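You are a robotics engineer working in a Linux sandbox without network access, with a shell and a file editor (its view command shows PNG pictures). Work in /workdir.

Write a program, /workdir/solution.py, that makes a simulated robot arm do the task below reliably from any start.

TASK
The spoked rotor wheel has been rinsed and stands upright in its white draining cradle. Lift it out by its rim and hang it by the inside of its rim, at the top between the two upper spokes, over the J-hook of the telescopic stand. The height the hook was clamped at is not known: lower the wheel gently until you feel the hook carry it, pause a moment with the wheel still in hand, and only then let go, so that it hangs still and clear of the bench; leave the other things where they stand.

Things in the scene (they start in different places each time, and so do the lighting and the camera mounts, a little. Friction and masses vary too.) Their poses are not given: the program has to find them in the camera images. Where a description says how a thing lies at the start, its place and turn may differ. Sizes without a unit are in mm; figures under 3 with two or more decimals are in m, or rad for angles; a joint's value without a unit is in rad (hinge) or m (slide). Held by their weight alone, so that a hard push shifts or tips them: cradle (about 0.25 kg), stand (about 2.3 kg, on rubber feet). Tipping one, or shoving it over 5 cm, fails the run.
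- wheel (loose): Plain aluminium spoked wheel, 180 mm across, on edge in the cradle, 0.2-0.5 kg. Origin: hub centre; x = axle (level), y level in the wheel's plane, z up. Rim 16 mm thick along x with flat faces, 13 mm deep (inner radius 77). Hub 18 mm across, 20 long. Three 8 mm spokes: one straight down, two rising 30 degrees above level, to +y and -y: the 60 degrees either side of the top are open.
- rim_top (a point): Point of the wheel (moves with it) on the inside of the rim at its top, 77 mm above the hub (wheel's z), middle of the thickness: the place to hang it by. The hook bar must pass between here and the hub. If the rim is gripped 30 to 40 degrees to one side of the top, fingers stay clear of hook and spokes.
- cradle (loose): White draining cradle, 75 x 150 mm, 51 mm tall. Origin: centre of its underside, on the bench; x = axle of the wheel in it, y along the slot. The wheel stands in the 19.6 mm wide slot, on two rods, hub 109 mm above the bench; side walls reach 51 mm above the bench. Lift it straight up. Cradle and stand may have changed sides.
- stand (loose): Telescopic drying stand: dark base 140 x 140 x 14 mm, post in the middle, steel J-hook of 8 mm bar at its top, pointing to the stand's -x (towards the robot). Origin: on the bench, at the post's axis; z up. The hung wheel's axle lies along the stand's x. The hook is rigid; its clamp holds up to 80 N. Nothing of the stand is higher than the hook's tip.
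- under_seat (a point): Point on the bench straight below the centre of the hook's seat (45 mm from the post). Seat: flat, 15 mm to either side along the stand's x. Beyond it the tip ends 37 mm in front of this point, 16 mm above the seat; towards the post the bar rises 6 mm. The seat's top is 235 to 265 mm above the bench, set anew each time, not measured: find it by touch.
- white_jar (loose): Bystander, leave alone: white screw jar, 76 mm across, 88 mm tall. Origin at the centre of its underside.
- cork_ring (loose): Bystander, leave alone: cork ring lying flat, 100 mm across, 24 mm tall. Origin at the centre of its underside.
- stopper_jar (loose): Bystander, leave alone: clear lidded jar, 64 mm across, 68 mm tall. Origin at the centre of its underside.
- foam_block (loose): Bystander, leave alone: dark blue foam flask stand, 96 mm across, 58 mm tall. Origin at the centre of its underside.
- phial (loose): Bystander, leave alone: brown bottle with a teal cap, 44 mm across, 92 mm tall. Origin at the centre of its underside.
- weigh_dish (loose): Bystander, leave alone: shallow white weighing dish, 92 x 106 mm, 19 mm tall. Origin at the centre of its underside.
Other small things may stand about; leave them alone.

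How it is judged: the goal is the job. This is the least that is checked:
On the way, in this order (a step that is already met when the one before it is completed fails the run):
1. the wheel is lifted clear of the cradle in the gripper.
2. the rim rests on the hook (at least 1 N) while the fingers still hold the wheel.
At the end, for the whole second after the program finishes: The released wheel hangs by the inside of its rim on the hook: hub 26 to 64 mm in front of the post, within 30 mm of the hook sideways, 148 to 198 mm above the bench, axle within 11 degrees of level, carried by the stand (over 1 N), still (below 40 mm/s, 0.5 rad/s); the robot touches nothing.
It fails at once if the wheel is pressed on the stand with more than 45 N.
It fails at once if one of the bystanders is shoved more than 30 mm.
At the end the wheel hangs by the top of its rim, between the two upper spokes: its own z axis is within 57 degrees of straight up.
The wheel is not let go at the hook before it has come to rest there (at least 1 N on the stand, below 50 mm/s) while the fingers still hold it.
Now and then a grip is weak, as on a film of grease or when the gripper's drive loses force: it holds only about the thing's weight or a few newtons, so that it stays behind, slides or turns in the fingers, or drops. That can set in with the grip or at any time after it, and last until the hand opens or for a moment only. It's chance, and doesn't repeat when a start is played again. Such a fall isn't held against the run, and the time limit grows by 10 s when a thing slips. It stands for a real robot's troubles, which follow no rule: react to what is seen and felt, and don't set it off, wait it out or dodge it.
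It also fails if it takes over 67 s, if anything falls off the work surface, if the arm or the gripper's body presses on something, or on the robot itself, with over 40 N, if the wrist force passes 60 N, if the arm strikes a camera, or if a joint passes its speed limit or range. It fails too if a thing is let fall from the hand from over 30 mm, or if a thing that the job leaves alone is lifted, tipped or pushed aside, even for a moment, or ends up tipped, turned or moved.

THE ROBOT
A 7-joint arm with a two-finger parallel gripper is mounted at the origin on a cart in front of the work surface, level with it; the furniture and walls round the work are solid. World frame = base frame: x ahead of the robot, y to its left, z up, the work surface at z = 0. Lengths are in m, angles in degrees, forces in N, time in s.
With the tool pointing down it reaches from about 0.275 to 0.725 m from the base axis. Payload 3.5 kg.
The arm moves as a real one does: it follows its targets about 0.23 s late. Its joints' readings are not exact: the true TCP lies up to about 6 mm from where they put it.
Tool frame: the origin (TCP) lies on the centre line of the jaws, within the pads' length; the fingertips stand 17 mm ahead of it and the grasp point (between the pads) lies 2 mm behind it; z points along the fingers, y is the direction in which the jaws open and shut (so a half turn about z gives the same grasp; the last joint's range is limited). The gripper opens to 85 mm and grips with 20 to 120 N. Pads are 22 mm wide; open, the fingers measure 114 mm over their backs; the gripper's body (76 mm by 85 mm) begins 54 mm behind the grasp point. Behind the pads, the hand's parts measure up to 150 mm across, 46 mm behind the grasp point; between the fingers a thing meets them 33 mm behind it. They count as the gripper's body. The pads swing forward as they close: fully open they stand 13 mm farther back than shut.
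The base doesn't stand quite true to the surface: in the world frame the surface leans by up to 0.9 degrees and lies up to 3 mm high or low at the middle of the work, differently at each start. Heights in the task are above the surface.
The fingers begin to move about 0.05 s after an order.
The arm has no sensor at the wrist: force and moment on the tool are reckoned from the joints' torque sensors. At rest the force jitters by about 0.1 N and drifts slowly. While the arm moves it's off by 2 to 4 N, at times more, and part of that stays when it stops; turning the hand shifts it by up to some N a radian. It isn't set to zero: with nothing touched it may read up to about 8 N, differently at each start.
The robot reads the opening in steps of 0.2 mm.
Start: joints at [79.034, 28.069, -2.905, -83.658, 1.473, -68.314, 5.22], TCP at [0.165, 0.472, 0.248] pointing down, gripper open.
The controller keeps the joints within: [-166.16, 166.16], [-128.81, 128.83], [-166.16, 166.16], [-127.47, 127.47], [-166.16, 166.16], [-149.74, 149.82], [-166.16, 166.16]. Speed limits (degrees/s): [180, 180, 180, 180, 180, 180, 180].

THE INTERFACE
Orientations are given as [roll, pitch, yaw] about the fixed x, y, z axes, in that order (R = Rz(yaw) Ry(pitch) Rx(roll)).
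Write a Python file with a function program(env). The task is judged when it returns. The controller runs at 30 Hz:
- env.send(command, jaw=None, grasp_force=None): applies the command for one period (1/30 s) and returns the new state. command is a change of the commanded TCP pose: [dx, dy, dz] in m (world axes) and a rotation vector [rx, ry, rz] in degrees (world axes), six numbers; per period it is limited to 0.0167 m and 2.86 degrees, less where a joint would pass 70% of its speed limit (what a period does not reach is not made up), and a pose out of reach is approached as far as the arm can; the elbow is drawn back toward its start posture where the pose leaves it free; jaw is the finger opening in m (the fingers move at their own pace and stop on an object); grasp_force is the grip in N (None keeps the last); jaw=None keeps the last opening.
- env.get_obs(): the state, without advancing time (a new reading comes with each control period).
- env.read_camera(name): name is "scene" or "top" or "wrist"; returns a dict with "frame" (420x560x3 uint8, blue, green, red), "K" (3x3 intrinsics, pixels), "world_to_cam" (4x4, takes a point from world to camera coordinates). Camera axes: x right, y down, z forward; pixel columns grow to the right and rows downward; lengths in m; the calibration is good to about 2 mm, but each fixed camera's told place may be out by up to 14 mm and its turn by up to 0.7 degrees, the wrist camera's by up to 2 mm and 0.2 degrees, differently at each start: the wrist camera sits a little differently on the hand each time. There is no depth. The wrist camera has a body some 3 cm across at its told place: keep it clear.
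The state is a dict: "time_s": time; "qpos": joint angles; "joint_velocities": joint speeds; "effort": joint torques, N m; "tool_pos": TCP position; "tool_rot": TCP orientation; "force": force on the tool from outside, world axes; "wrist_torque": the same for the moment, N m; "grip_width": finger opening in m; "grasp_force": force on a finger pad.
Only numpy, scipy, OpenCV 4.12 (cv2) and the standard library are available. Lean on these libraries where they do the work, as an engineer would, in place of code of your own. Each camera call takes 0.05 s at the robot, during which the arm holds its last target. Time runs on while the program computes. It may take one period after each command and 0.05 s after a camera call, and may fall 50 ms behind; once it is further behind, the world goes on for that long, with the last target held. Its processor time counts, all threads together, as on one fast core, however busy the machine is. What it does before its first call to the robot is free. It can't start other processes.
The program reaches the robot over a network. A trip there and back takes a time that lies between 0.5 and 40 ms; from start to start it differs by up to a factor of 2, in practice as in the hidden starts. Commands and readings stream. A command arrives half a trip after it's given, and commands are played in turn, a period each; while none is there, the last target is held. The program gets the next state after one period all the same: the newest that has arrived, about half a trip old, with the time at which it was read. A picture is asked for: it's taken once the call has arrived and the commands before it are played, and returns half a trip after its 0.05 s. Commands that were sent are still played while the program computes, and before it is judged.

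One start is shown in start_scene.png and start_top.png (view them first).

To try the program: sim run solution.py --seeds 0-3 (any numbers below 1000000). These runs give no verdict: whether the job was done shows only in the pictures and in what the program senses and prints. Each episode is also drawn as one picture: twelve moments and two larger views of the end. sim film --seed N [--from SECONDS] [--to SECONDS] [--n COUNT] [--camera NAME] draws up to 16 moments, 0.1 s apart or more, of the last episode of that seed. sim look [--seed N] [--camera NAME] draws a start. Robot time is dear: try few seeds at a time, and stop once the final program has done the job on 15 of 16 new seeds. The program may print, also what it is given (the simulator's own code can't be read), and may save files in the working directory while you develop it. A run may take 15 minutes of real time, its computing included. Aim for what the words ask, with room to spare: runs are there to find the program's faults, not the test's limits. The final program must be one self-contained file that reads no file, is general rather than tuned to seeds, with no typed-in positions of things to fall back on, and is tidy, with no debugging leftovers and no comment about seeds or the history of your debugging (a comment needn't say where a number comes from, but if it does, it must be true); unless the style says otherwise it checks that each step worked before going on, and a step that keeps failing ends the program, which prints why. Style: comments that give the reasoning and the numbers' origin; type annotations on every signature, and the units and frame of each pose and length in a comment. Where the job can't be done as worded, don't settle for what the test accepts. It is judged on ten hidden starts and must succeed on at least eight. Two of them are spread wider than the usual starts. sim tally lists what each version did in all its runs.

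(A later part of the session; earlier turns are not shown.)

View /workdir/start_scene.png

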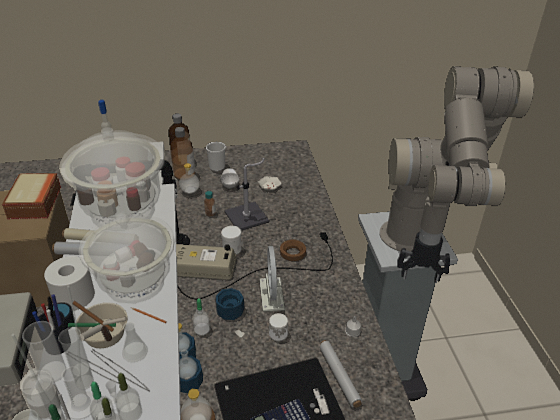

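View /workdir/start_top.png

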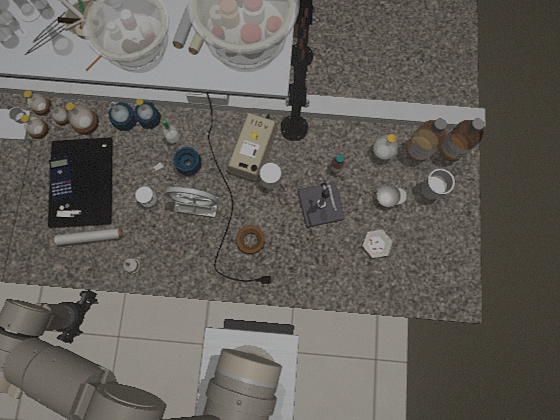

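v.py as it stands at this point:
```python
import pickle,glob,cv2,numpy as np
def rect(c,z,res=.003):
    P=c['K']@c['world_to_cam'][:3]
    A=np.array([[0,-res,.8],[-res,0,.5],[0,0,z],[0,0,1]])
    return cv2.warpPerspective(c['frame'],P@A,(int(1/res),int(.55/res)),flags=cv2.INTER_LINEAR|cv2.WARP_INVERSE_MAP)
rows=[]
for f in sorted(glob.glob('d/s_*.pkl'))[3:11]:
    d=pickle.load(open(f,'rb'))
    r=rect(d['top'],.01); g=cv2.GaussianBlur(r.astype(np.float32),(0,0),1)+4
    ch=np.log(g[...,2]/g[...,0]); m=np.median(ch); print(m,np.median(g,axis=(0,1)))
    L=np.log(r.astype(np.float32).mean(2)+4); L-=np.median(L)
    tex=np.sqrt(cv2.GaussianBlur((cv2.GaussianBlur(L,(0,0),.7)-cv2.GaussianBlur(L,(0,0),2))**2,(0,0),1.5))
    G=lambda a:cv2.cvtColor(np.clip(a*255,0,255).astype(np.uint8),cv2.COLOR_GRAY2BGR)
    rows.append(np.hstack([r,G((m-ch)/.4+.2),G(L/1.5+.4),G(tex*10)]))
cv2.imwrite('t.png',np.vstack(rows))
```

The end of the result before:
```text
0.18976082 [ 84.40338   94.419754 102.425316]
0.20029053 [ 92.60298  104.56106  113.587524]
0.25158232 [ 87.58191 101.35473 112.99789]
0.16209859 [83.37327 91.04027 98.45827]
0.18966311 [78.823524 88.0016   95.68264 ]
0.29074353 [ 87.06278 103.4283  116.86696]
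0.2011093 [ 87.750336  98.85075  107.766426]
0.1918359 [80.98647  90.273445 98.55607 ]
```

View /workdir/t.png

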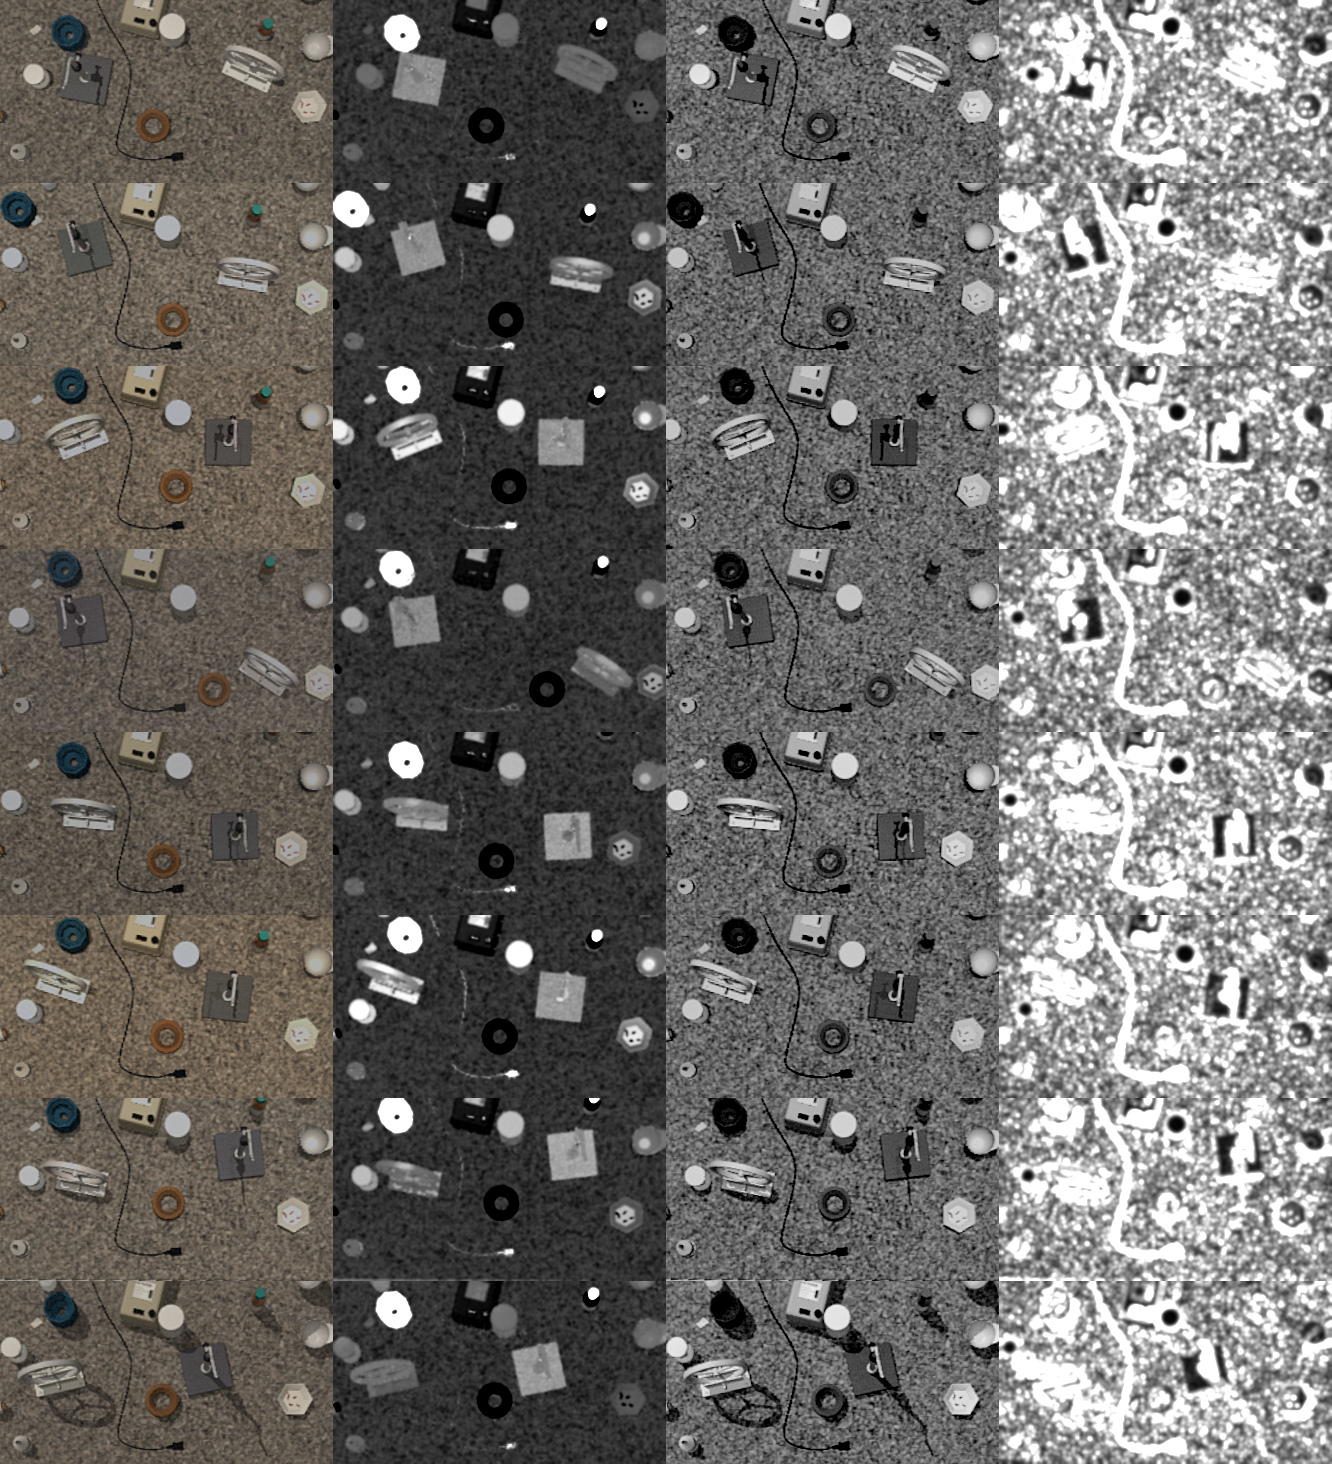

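```bash
cd /workdir; cat > base.py <<'E'
import numpy as np, cv2
from scipy.spatial.transform import Rotation as Rot
def pose(p, yaw=0.):
    T=np.eye(4); T[:3,:3]=Rot.from_euler('z',yaw,degrees=True).as_matrix(); T[:3,3]=p; return T
def app(T,p): return p@T[:3,:3].T+T[:3,3]
class View:
    def __init__(s,c):
        s.frame=c['frame']; s.K=np.array(c['K']); s.w2c=np.array(c['world_to_cam']); s.P=s.K@s.w2c[:3]; s.eye=np.linalg.inv(s.w2c)[:3,3]
    def proj(s,p):
        q=app(s.P,p); return q[...,:2]/q[...,2:]
    def ground(s,uv,z):
        d=s.w2c[:3,:3].T@np.linalg.solve(s.K,[uv[0],uv[1],1]); return s.eye+d*(z-s.eye[2])/d[2]
def box(lo,hi): return np.array([[x,y,z] for x in(lo[0],hi[0]) for y in (lo[1],hi[1]) for z in (lo[2],hi[2])],float)
def wheel_parts():
    a=np.radians(np.arange(0,361,15)); P=[]
    for i in range(24):
        P.append(np.array([[x,r*np.sin(t),r*np.cos(t)+.109] for x in(-.008,.008) for r in(.077,.09) for t in a[i:i+2]]))
    for t in (60,-60,180):
        P.append(Rot.from_euler('x',t,degrees=True).apply(box((-.004,-.004,0),(.004,.004,.08)))+[0,0,.109])
    P.append(box((-.0375,-.075,0),(.0375,.075,.008)))
    return np.array(P)
WP=wheel_parts()
SP=np.array([box((-.07,-.07,0),(.07,.07,.014)),box((-.008,-.008,0),(.008,.008,.25)),box((-.08,-.004,.242),(0,.004,.25))])
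def sil(v,parts,T,org,size):
    m=np.zeros(size[::-1],np.uint8)
    for q in ((v.proj(app(T,parts))-org)*16).astype(np.int32):
        cv2.fillConvexPoly(m,cv2.convexHull(q),255,cv2.LINE_AA,4)
    return m.astype(np.float32)/255
def cues(v):
    g=cv2.GaussianBlur(v.frame.astype(np.float32),(0,0),.8)+4
    ch=np.log(g[...,0]/g[...,2]); L=np.log(g.mean(2))
    m=np.zeros(L.shape,np.uint8)
    cv2.fillConvexPoly(m,v.proj(np.array([[.3,-.45,0],[.3,.45,0],[.72,.45,0],[.72,-.45,0]])).astype(np.int32),1)
    return ch-np.median(ch[m>0]),L-np.median(L[m>0]),m
def search(v,cue,region,parts,blob):
    sm=cv2.blur(cue,(blob,blob))*region; out=[]
    for k in range(6):
        _,_,_,uv=cv2.minMaxLoc(sm); cv2.circle(sm,uv,blob,0,-1)
        p=v.ground(uv,.02); p[2]=0
        h=40;w=16; org=np.array(uv)-h
        win=cv2.getRectSubPix(cue,(2*(h+w)+1,)*2,uv); best=(-1,)
        for yaw in range(-60,61,5):
            r=cv2.matchTemplate(win,sil(v,parts,pose(p,yaw),org,(2*h+1,)*2),cv2.TM_CCOEFF_NORMED)
            _,s,_,loc=cv2.minMaxLoc(r)
            if s>best[0]: best=(s,v.ground(v.proj(p)+np.array(loc)-w,0),yaw)
        out.append(best)
    return sorted(out,key=lambda b:-b[0])
def coarse(v):
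    ch,L,m=cues(v)
    w=np.clip((ch-.02)/.05,0,1)*np.clip((L+.1)/.3,0,1)
    s=np.clip((ch-.06)/.08,0,1)*np.clip((.55-ch)/.15,0,1)*np.clip((.45-L)/.25,0,1)
    return search(v,w.astype(np.float32),m,WP,25),search(v,s.astype(np.float32),m,SP,31)
E
cat > v.py <<'E'
from base import *
import pickle,glob,time
for f in sorted(glob.glob('d/s_*.pkl')):
    d=pickle.load(open(f,'rb'));t=time.process_time()
    for o in coarse(View(d['top'])):
        print(['%.2f (%.3f %.3f) %d'%(b[0],*b[1][:2],b[2]) for b in o[:3]])
    print(time.process_time()-t)
E
python3 v.py
```

```text
['0.86 (0.497 -0.110) 25', '0.79 (0.500 -0.123) 20', '0.63 (0.706 0.031) -35']
['0.90 (0.562 0.327) 0', '0.65 (0.568 0.292) -30', '0.62 (0.597 0.327) 0']
1.121133156
['0.90 (0.559 -0.246) -25', '0.87 (0.562 -0.236) -25', '0.66 (0.745 0.028) -35']
['0.90 (0.560 0.268) 15', '0.56 (0.592 0.258) -10', '0.56 (0.552 0.225) -10']
1.1043833850000002
['0.80 (0.599 0.249) 0', '0.68 (0.602 0.274) 5', '0.65 (0.723 0.009) -35']
['0.90 (0.504 -0.230) 5', '0.72 (0.525 -0.224) 10', '0.65 (0.504 -0.261) 5']
1.1213535930000003
['0.94 (0.589 -0.247) -25', '0.92 (0.589 -0.249) -25', '0.68 (0.729 0.016) -35']
['0.89 (0.565 0.242) -10', '0.64 (0.579 0.215) 5', '0.63 (0.555 0.270) 10']
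1.1036244319999993
['0.90 (0.524 -0.232) -10', '0.65 (0.700 0.027) -50', '0.64 (0.519 -0.263) -15']
['0.91 (0.609 0.243) 15', '0.64 (0.637 0.239) -5', '0.60 (0.596 0.209) -15']
1.1853432819999998
['0.81 (0.584 0.254) 20', '0.80 (0.583 0.251) 20', '0.64 (0.430 -0.395) -10']
['0.90 (0.573 -0.183) 0', '0.76 (0.575 -0.204) 5', '0.65 (0.584 -0.156) -15']
1.2224728580000006
['0.86 (0.432 -0.293) -30', '0.77 (0.445 -0.276) -30', '0.62 (0.656 -0.439) 30']
['0.82 (0.586 0.255) 5', '0.57 (0.605 0.232) -15', '0.54 (0.622 0.255) -5']
1.1501748289999991
['0.83 (0.550 0.235) -5', '0.64 (0.550 0.266) 0', '0.62 (0.473 -0.388) 50']
['0.92 (0.489 -0.204) 5', '0.66 (0.495 -0.174) -5', '0.63 (0.523 -0.202) 5']
1.182211778000001
['0.72 (0.595 0.311) -20', '0.69 (0.591 0.305) -20', '0.66 (0.443 -0.377) -10']
['0.91 (0.555 -0.180) -10', '0.74 (0.567 -0.198) 10', '0.72 (0.580 -0.179) 0']
1.1029530879999996
['0.80 (0.553 0.250) -15', '0.79 (0.553 0.249) -15', '0.64 (0.451 -0.357) -15']
['0.92 (0.631 -0.217) 10', '0.79 (0.642 -0.230) 15', '0.69 (0.655 -0.206) 20']
1.1136822230000014
['0.73 (0.508 0.324) 10', '0.73 (0.508 0.323) 10', '0.65 (0.705 0.026) -35']
['0.91 (0.538 -0.116) 10', '0.75 (0.545 -0.136) 15', '0.66 (0.548 -0.092) -5']
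1.0681351779999986
['0.92 (0.655 -0.280) -5', '0.89 (0.654 -0.287) -10', '0.59 (0.437 -0.383) -10']
['0.90 (0.541 0.292) 0', '0.74 (0.529 0.310) 15', '0.64 (0.521 0.265) -30']
1.2991314959999993
```

```bash
cd /workdir; cat > p1.py <<'E'
import pickle,time,os
def tp(o):
    T=np.eye(4);T[:3,:3]=Rot.from_euler('xyz',o['tool_rot'],degrees=True).as_matrix();T[:3,3]=o['tool_pos'];return T
def down(p,yaw):
    T=np.eye(4);T[:3,:3]=Rot.from_euler('xyz',[180,0,yaw],degrees=True).as_matrix();T[:3,3]=p;return T
def program(env):
    log=[];shots=[]
    top=env.read_camera('top'); w,s=coarse(View(top)); w=w[0];s=s[0]; print(w,s)
    C=[tp(env.get_obs())]
    def go(T,v=.3):
        d=T[:3,3]-C[0][:3,3]; r=Rot.from_matrix(T[:3,:3]@C[0][:3,:3].T).as_rotvec(degrees=True)
        n=int(30*max(1.57*np.linalg.norm(d)/v,1.57*np.linalg.norm(r)/70,.4))
        u=np.diff((1-np.cos(np.linspace(0,np.pi,n+1)))/2)
        for k in u: log.append(env.send(np.r_[d,r]*k))
        C[0]=T
    def shot(n):
        for i in range(18): log.append(env.send(np.zeros(6)))
        c=env.read_camera('wrist');o=env.get_obs();shots.append((n,c,o))
        print(n,o['time_s'],((o['tool_pos']-C[0][:3,3])*1000).round(1),Rot.from_matrix(tp(o)[:3,:3]@C[0][:3,:3].T).as_rotvec(degrees=True).round(2),o['qpos'].round(0),o['force'].round(1))
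    T=C[0].copy();T[2,3]=.35;go(T)
    S=pose(s[1],s[2]);W=pose(w[1],w[2])
    go(S@down([-.04,-.075,.35],90));shot('s1')
    go(S@down([-.04,.06,.34],90));shot('s2')
    go(W@down([-.13,-.03,.34],90));shot('w1')
    go(W@down([0,-.048,.27],90));shot('w2')
    pickle.dump(dict(top=top,shots=shots,log=log,w=w,s=s),open('/workdir/d/p_%d_%d.pkl'%(time.time()*1000,os.getpid()),'wb'))
E
cat base.py p1.py > probe1.py; time sim run probe1.py --seeds 12-15
cat > v.py <<'E'
import pickle,glob,cv2,numpy as np
cv2.imwrite('t.png',np.vstack([np.hstack([s[1]['frame'] for s in pickle.load(open(f,'rb'))['shots']]) for f in sorted(glob.glob('d/p_*.pkl'))]))
E
python3 v.py
```

View /workdir/t.png

```text
seed 12: ran (11.9 s, 0.99 s of it while the program computed)
  peaks (forces smoothed over 0.04 s; joint_speed as a share of its limit): {'wrist_N': 1.42, 'joint_speed': 0.34}
  printed:
    (0.9121729731559753, array([ 0.4387858 , -0.15095301,  0.        ]), 0) (0.8802661895751953, array([0.47233239, 0.34770531, 0.        ]), 10)
    s1 4.05 [1.  0.7 4.1] [ 0.46  0.05 -0.02] [ 37.  26.   0. -67.   0. -86. -63.] [ 1.1  5.9 -2. ]
    s2 5.4167 [ 1.3 -0.2  4.2] [ 0.45  0.04 -0.09] [ 45.  34.   8. -55.  -4. -91. -49.] [ 1.9  3.5 -0.6]
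    w1 9.15 [1.8 0.4 4.2] [ 0.45 -0.07 -0.01] [  -3.   12.  -21.  -92.    5.  -78. -115.] [1.5 6.6 0.2]
    w2 10.5917 [1.7 0.3 4. ] [ 0.45 -0.04 -0.04] [ -11.   27.  -10.  -81.    5.  -72. -112.] [ 1.8  5.3 -2. ]
seed 13: ran (12.1 s, 1.01 s of it while the program computed)
  peaks (forces smoothed over 0.04 s; joint_speed as a share of its limit): {'wrist_N': 1.49, 'joint_speed': 0.26}
  printed:
    (0.9428278207778931, array([ 0.4733679 , -0.13225388,  0.        ]), 5) (0.9063823223114014, array([0.56140855, 0.25454515, 0.        ]), -15)
    s1 4.5667 [ 1.7  0.  -0.2] [-0.01 -0.09 -0.02] [ 27.  30.  -1. -62.   0. -88. -48.] [-1.3  9.4  3.3]
    s2 5.9333 [ 0.9 -0.   0.4] [-0.01 -0.12 -0.02] [ 32.  42.  11. -41.  -8. -97. -36.] [-0.7  8.8  2.6]
    w1 9.3583 [ 1.8 -0.1  0.2] [ 0.09 -0.17 -0.07] [  -7.   13.  -14.  -90.    3.  -77. -116.] [-0.7  7.9  2.2]
    w2 10.7917 [ 1.2 -0.6  0.7] [ 0.01 -0.15 -0.08] [ -11.   29.   -5.  -78.    3.  -73. -111.] [-1.6  7.4  2.1]
seed 14: ran (13.73 s, 1.02 s of it while the program computed)
  peaks (forces smoothed over 0.04 s; joint_speed as a share of its limit): {'wrist_N': 1.33, 'joint_speed': 0.28}
  printed:
    (0.8236915469169617, array([0.62967658, 0.2980797 , 0.        ]), -20) (0.9066734910011292, array([ 0.66484404, -0.16907494,  0.        ]), -5)
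    s1 6.675 [ 0.8 -0.4  0.2] [ 0.01 -0.06 -0.05] [ -21.   50.   22.  -21.  -18. -110.  -98.] [ 2.4  2.2 -1. ]
    s2 8.0333 [ 0.7 -1.8  0.3] [-0.02 -0.09 -0.19] [-11.  43.  17. -39. -12. -99. -85.] [ 2.6  0.8 -1.5]
    w1 11.0 [ 1.2 -0.6  0.3] [-0.04 -0.12 -0.05] [ 32.  34.  11. -56.  -6. -91. -28.] [ 2.4  1.5 -1. ]
    w2 12.4333 [ 0.7 -0.   0.5] [-0.02 -0.12 -0.02] [ 21.  47.  16. -43. -12. -91. -38.] [ 1.9  2.5 -1.1]
seed 15: ran (14.72 s, 1.03 s of it while the program computed)
  peaks (forces smoothed over 0.04 s; joint_speed as a share of its limit): {'wrist_N': 1.38, 'joint_speed': 0.4}
  printed:
    (0.7586891651153564, array([0.55907076, 0.30893621, 0.        ]), -10) (0.8746073842048645, array([ 0.47240596, -0.32254645,  0.        ]), -5)
    s1 6.975 [ 0.9 -0.3  0.3] [ 0.03 -0.06 -0.05] [ -36.   37.   -2.  -50.    2.  -93. -123.] [-0.8  0.5  2.1]
    s2 8.3917 [ 1.3 -0.3  0.2] [ 0.02 -0.11 -0.04] [ -22.   27.   -4.  -70.    2.  -84. -111.] [-1.5 -1.3  2.8]
    w1 11.9833 [ 1.2 -0.7  0.3] [-0.04 -0.13 -0.09] [ 37.  25.   7. -71.  -3. -84. -36.] [-0.7 -2.2  2.2]
    w2 13.4167 [0.8 0.  0.5] [ 0.02 -0.13 -0.02] [ 26.  39.   9. -59.  -6. -82. -46.] [-1.7 -0.7  2.6]
seed 12 drawn, picture: /workdir/pics/film_16_12.png
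seed 13 drawn, picture: /workdir/pics/film_16_13.png
seed 14 drawn, picture: /workdir/pics/film_16_14.png
seed 15 drawn, picture: /workdir/pics/film_16_15.png
4 run

real	1m50.881s
user	0m0.041s
sys	0m0.008s
```

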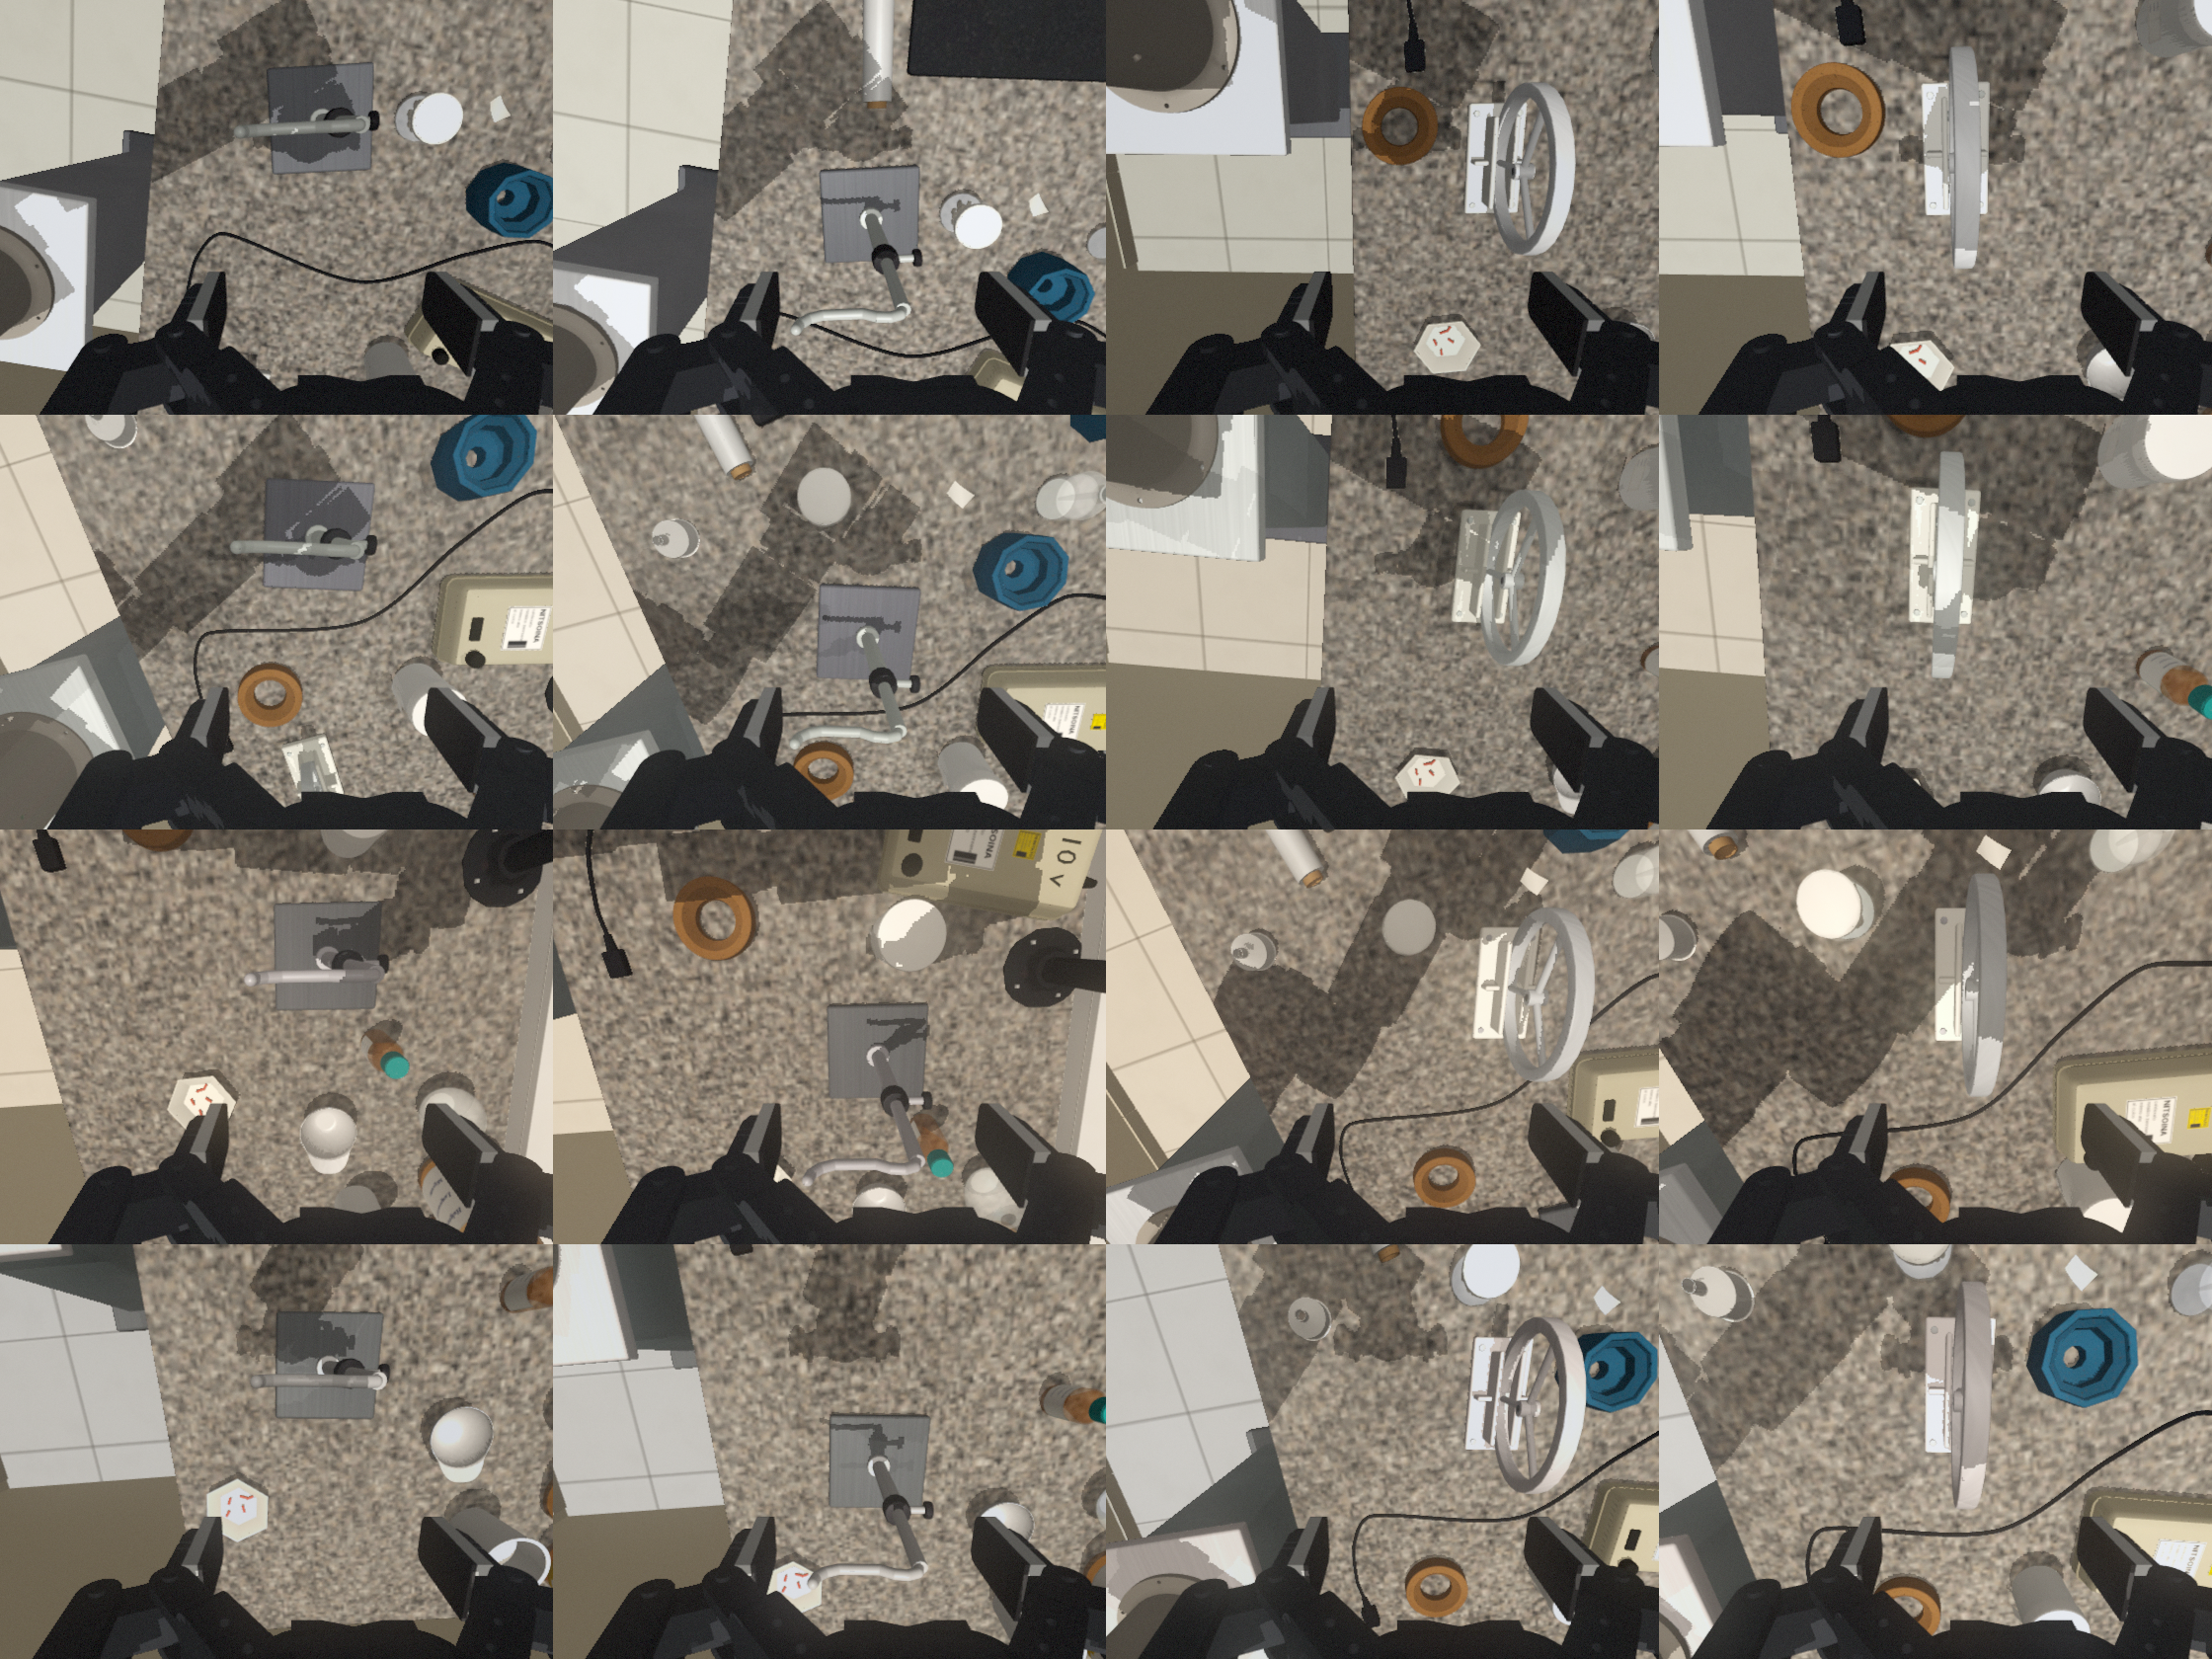

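```bash
cd /workdir; cat > v.py <<'E'
import pickle,glob,cv2,numpy as np
rows=[]
for f in sorted(glob.glob('d/p_*.pkl'))[1:4:2]:
    d=pickle.load(open(f,'rb'));A=[];B=[]
    for s,(x,y) in zip(d['shots'],[(220,40),(220,160),(340,70),(220,50)]):
        im=s[1]['frame']
        g=cv2.GaussianBlur(np.log(im.astype(np.float32)+10),(0,0),.8)
        gx=cv2.Sobel(g,-1,1,0)/8;gy=cv2.Sobel(g,-1,0,1)/8
        X=gx[:270].reshape(-1,3);keep=np.ones(len(X),bool)
        for i in range(3):
            W=np.linalg.inv(np.linalg.cholesky(np.cov(X[keep].T)));keep=((X@W.T)**2).sum(1)<11
        m=np.sqrt(((gx@W.T)**2+(gy@W.T)**2).sum(2))
        print(np.sqrt(np.linalg.eigvalsh(np.cov(X[keep].T))))
        z=lambda a:cv2.resize(a[y:y+200,x:x+180],None,fx=2.7,fy=2.7,interpolation=cv2.INTER_CUBIC)
        A.append(z(im));B.append(z(cv2.cvtColor(np.clip(m*20,0,255).astype(np.uint8),cv2.COLOR_GRAY2BGR)))
    rows+=[np.hstack(A),np.hstack(B)]
cv2.imwrite('t.png',np.vstack(rows))
# reach
from scipy.optimize import least_squares
O=[o for f in glob.glob('d/p_*.pkl') for o in pickle.load(open(f,'rb'))['log'][::10]]
P=np.array([o['tool_pos'] for o in O]);q=np.radians([o['qpos'][3] for o in O])
r=least_squares(lambda p:np.sqrt(P[:,0]**2+P[:,1]**2+(P[:,2]-p[0])**2)-np.sqrt(p[1]+p[2]*np.cos(q+p[3])),[0,.3,.3,0]);print(r.x,np.std(r.fun),np.sqrt(r.x[1]+r.x[2]))
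E
python3 v.py
```

View /workdir/t.png

```text
[0.0015579  0.00284553 0.03967159]
[0.00154202 0.00291019 0.03975308]
[0.00146862 0.00265188 0.03568254]
[0.00154873 0.00282863 0.03879174]
[0.0013922  0.00267419 0.03674835]
[0.00141151 0.00288567 0.04069978]
[0.00128283 0.00253109 0.0358884 ]
[0.00138021 0.0027287  0.03901134]
[-0.06712619  0.28410783  0.34192598  0.09187259] 0.0075756018658994645 0.7912229788390125
```

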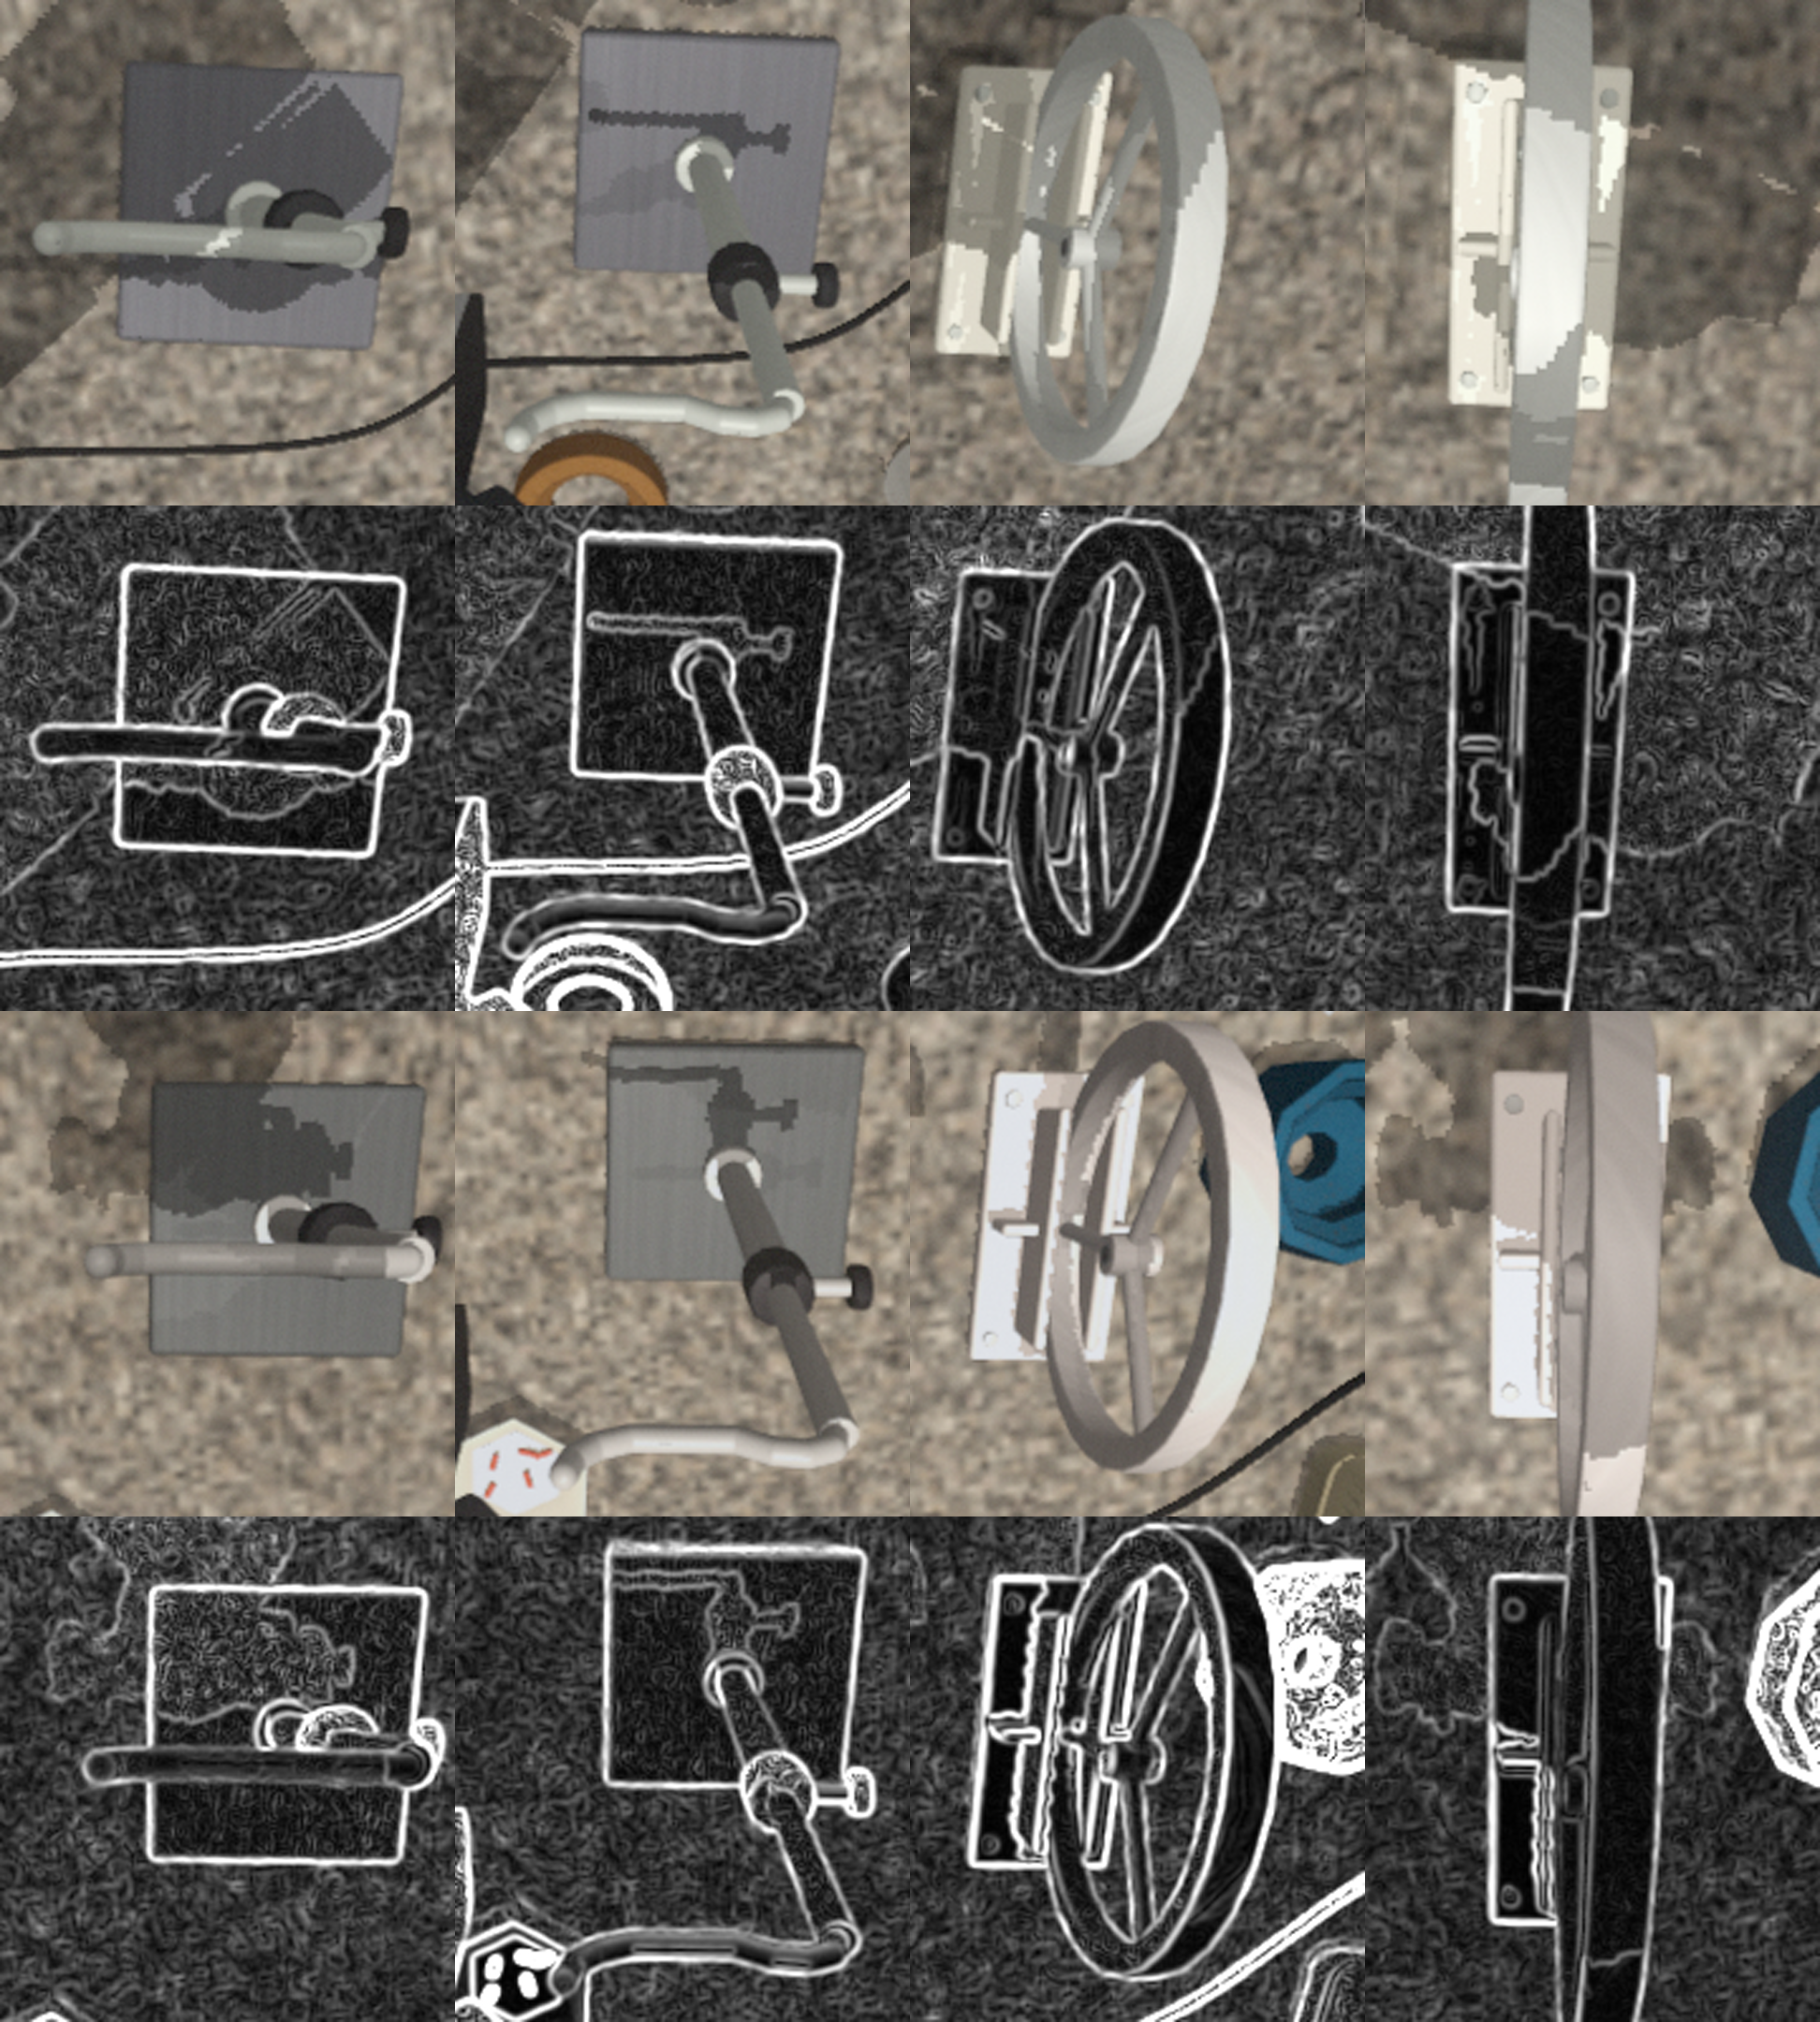

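```bash
cd /workdir; cat > v.py <<'E'
import pickle,glob,cv2,numpy as np
np.set_printoptions(precision=2,suppress=True,linewidth=150)
d=pickle.load(open(sorted(glob.glob('d/p_*.pkl'))[1],'rb'))
for o in d['log'][-45:]: print('%.3f'%o['time_s'],o['tool_pos']*1000,o['force'],o['wrist_torque'],np.abs(o['joint_velocities']).max().round(1))
print(d['shots'][-1][2]); print(d['shots'][-1][1].keys())
E
python3 v.py
```

View /workdir/pics/film_16_14.png

```text
9.200 [ 347.89 -173.57  340.39] [-0.58  8.26  2.68] [-0.38 -0.04  0.03] 1.3
9.233 [ 347.99 -173.54  340.33] [-0.62  8.17  2.5 ] [-0.34 -0.04  0.02] 1.3
9.267 [ 348.08 -173.53  340.29] [-0.6  8.1  2.7] [-0.36 -0.04  0.02] 1.2
9.300 [ 348.18 -173.51  340.26] [-0.67  7.87  2.51] [-0.37 -0.05 -0.  ] 1.1
9.392 [ 348.36 -173.68  340.2 ] [-0.8   7.91  2.09] [-0.29 -0.02 -0.01] 1.2
9.425 [ 348.4  -173.83  340.2 ] [-0.75  7.88  2.23] [-0.29 -0.03 -0.01] 1.0
9.458 [ 348.43 -173.92  340.2 ] [-0.74  7.95  2.34] [-0.29 -0.04 -0.01] 0.9
9.492 [ 348.49 -173.96  340.19] [-0.94  7.99  2.25] [-0.32 -0.02 -0.04] 0.9
9.525 [ 348.57 -173.98  340.17] [-0.78  7.78  2.46] [-0.32 -0.03 -0.02] 1.3
9.558 [ 348.71 -173.94  340.1 ] [-1.1   7.7   2.61] [-0.32 -0.02 -0.03] 1.8
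9.592 [ 349.12 -173.93  339.75] [-1.73  8.12  2.83] [-0.29  0.03 -0.03] 3.0
9.625 [ 350.35 -174.08  338.84] [-2.07  8.    3.48] [-0.39  0.06  0.  ] 7.2
9.658 [ 352.82 -174.44  337.48] [-1.48  7.83  3.7 ] [-0.47  0.06  0.05] 11.2
9.692 [ 356.4  -174.9   335.74] [-1.45  6.71  4.19] [-0.52  0.02  0.02] 14.7
9.725 [ 360.94 -175.41  333.62] [-1.24  7.61  3.66] [-0.43  0.03  0.07] 18.5
9.758 [ 366.34 -175.73  330.96] [-1.88  6.76  3.67] [-0.42  0.02 -0.09] 21.7
9.792 [ 372.33 -175.92  327.75] [-2.09  7.17  4.  ] [-0.5   0.02 -0.13] 24.1
9.825 [ 378.86 -176.16  324.2 ] [-1.77  7.96  3.8 ] [-0.48 -0.01 -0.09] 26.5
9.858 [ 385.9  -176.5   320.38] [-1.8   9.25  3.32] [-0.4   0.   -0.09] 28.1
9.892 [ 393.36 -176.9   316.3 ] [-1.    7.66  4.41] [-0.59 -0.02  0.01] 29.9
9.925 [ 401.17 -177.29  311.99] [-0.59  7.44  3.73] [-0.5  -0.03  0.05] 30.9
9.958 [ 409.2  -177.66  307.53] [-2.51  7.74  3.52] [-0.48 -0.02 -0.25] 31.6
9.992 [ 417.32 -177.96  303.  ] [-1.53  7.18  3.84] [-0.55 -0.06 -0.13] 31.4
10.025 [ 425.36 -178.14  298.44] [-1.79  6.86  2.13] [-0.31 -0.05 -0.23] 31.1
10.058 [ 433.18 -178.21  293.93] [-1.55  8.43  2.4 ] [-0.35 -0.07 -0.17] 29.8
10.092 [ 440.63 -178.17  289.55] [-0.55  7.8   2.33] [-0.37 -0.07 -0.06] 28.2
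10.125 [ 447.52 -178.18  285.43] [-0.74  7.7   2.93] [-0.44 -0.11 -0.12] 25.7
10.158 [ 453.72 -178.35  281.68] [-1.28  8.09  1.93] [-0.33 -0.1  -0.22] 23.1
10.192 [ 459.14 -178.59  278.35] [-1.1   8.18  1.79] [-0.3  -0.09 -0.19] 19.9
10.225 [ 463.69 -178.77  275.5 ] [0.33 8.3  2.68] [-0.45 -0.13 -0.  ] 16.3
10.258 [ 467.31 -178.91  273.19] [-0.39  8.36  1.97] [-0.36 -0.12 -0.11] 12.4
10.292 [ 470.01 -179.09  271.61] [-0.61  8.78  2.17] [-0.41 -0.11 -0.1 ] 8.3
10.325 [ 472.   -179.39  270.79] [-1.12  9.16  1.45] [-0.27 -0.08 -0.14] 5.8
10.358 [ 473.49 -179.76  270.54] [-1.78  8.74  2.51] [-0.39 -0.07 -0.21] 4.2
10.392 [ 474.62 -180.1   270.59] [-1.73  8.18  2.83] [-0.4  -0.06 -0.18] 3.1
10.425 [ 475.52 -180.35  270.76] [-2.55  7.64  2.64] [-0.38 -0.04 -0.32] 2.3
10.458 [ 476.24 -180.49  270.97] [-2.15  8.65  2.72] [-0.36 -0.04 -0.23] 2.2
10.492 [ 476.82 -180.55  271.12] [-2.02  7.67  2.66] [-0.35 -0.03 -0.23] 2.2
10.525 [ 477.28 -180.56  271.19] [-2.11  7.76  2.44] [-0.31 -0.04 -0.23] 2.1
10.558 [ 477.62 -180.54  271.18] [-1.93  7.55  2.8 ] [-0.37 -0.04 -0.22] 1.9
10.592 [ 477.87 -180.52  271.11] [-1.75  7.32  2.74] [-0.37 -0.03 -0.18] 1.8
10.625 [ 478.05 -180.5   271.01] [-1.78  7.36  2.51] [-0.33 -0.04 -0.2 ] 1.6
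10.658 [ 478.2  -180.5   270.91] [-1.75  7.34  2.37] [-0.34 -0.03 -0.16] 1.5
10.692 [ 478.34 -180.52  270.83] [-1.66  7.3   2.54] [-0.35 -0.04 -0.16] 1.6
10.725 [ 478.48 -180.55  270.78] [-1.7   7.46  2.39] [-0.33 -0.02 -0.14] 1.4
{'time_s': 10.7917, 'qpos': array([ -11.35,   29.17,   -4.91,  -78.13,    2.55,  -72.67, -111.32]), 'joint_velocities': array([-0.87,  0.08,  1.37,  0.1 , -0.68,  0.06,  0.54]), 'effort': array([ -8.25, -55.4 ,  -4.55,  25.07,  -5.11,   1.97,   0.11]), 'tool_pos': array([ 0.48, -0.18,  0.27]), 'tool_rot': array([179.85,   0.  ,  94.92]), 'force': array([-1.64,  7.42,  2.08]), 'wrist_torque': array([-0.3 , -0.02, -0.15]), 'grasp_force': 0.0, 'grip_width': 0.085324}
dict_keys(['frame', 'K', 'world_to_cam'])
```

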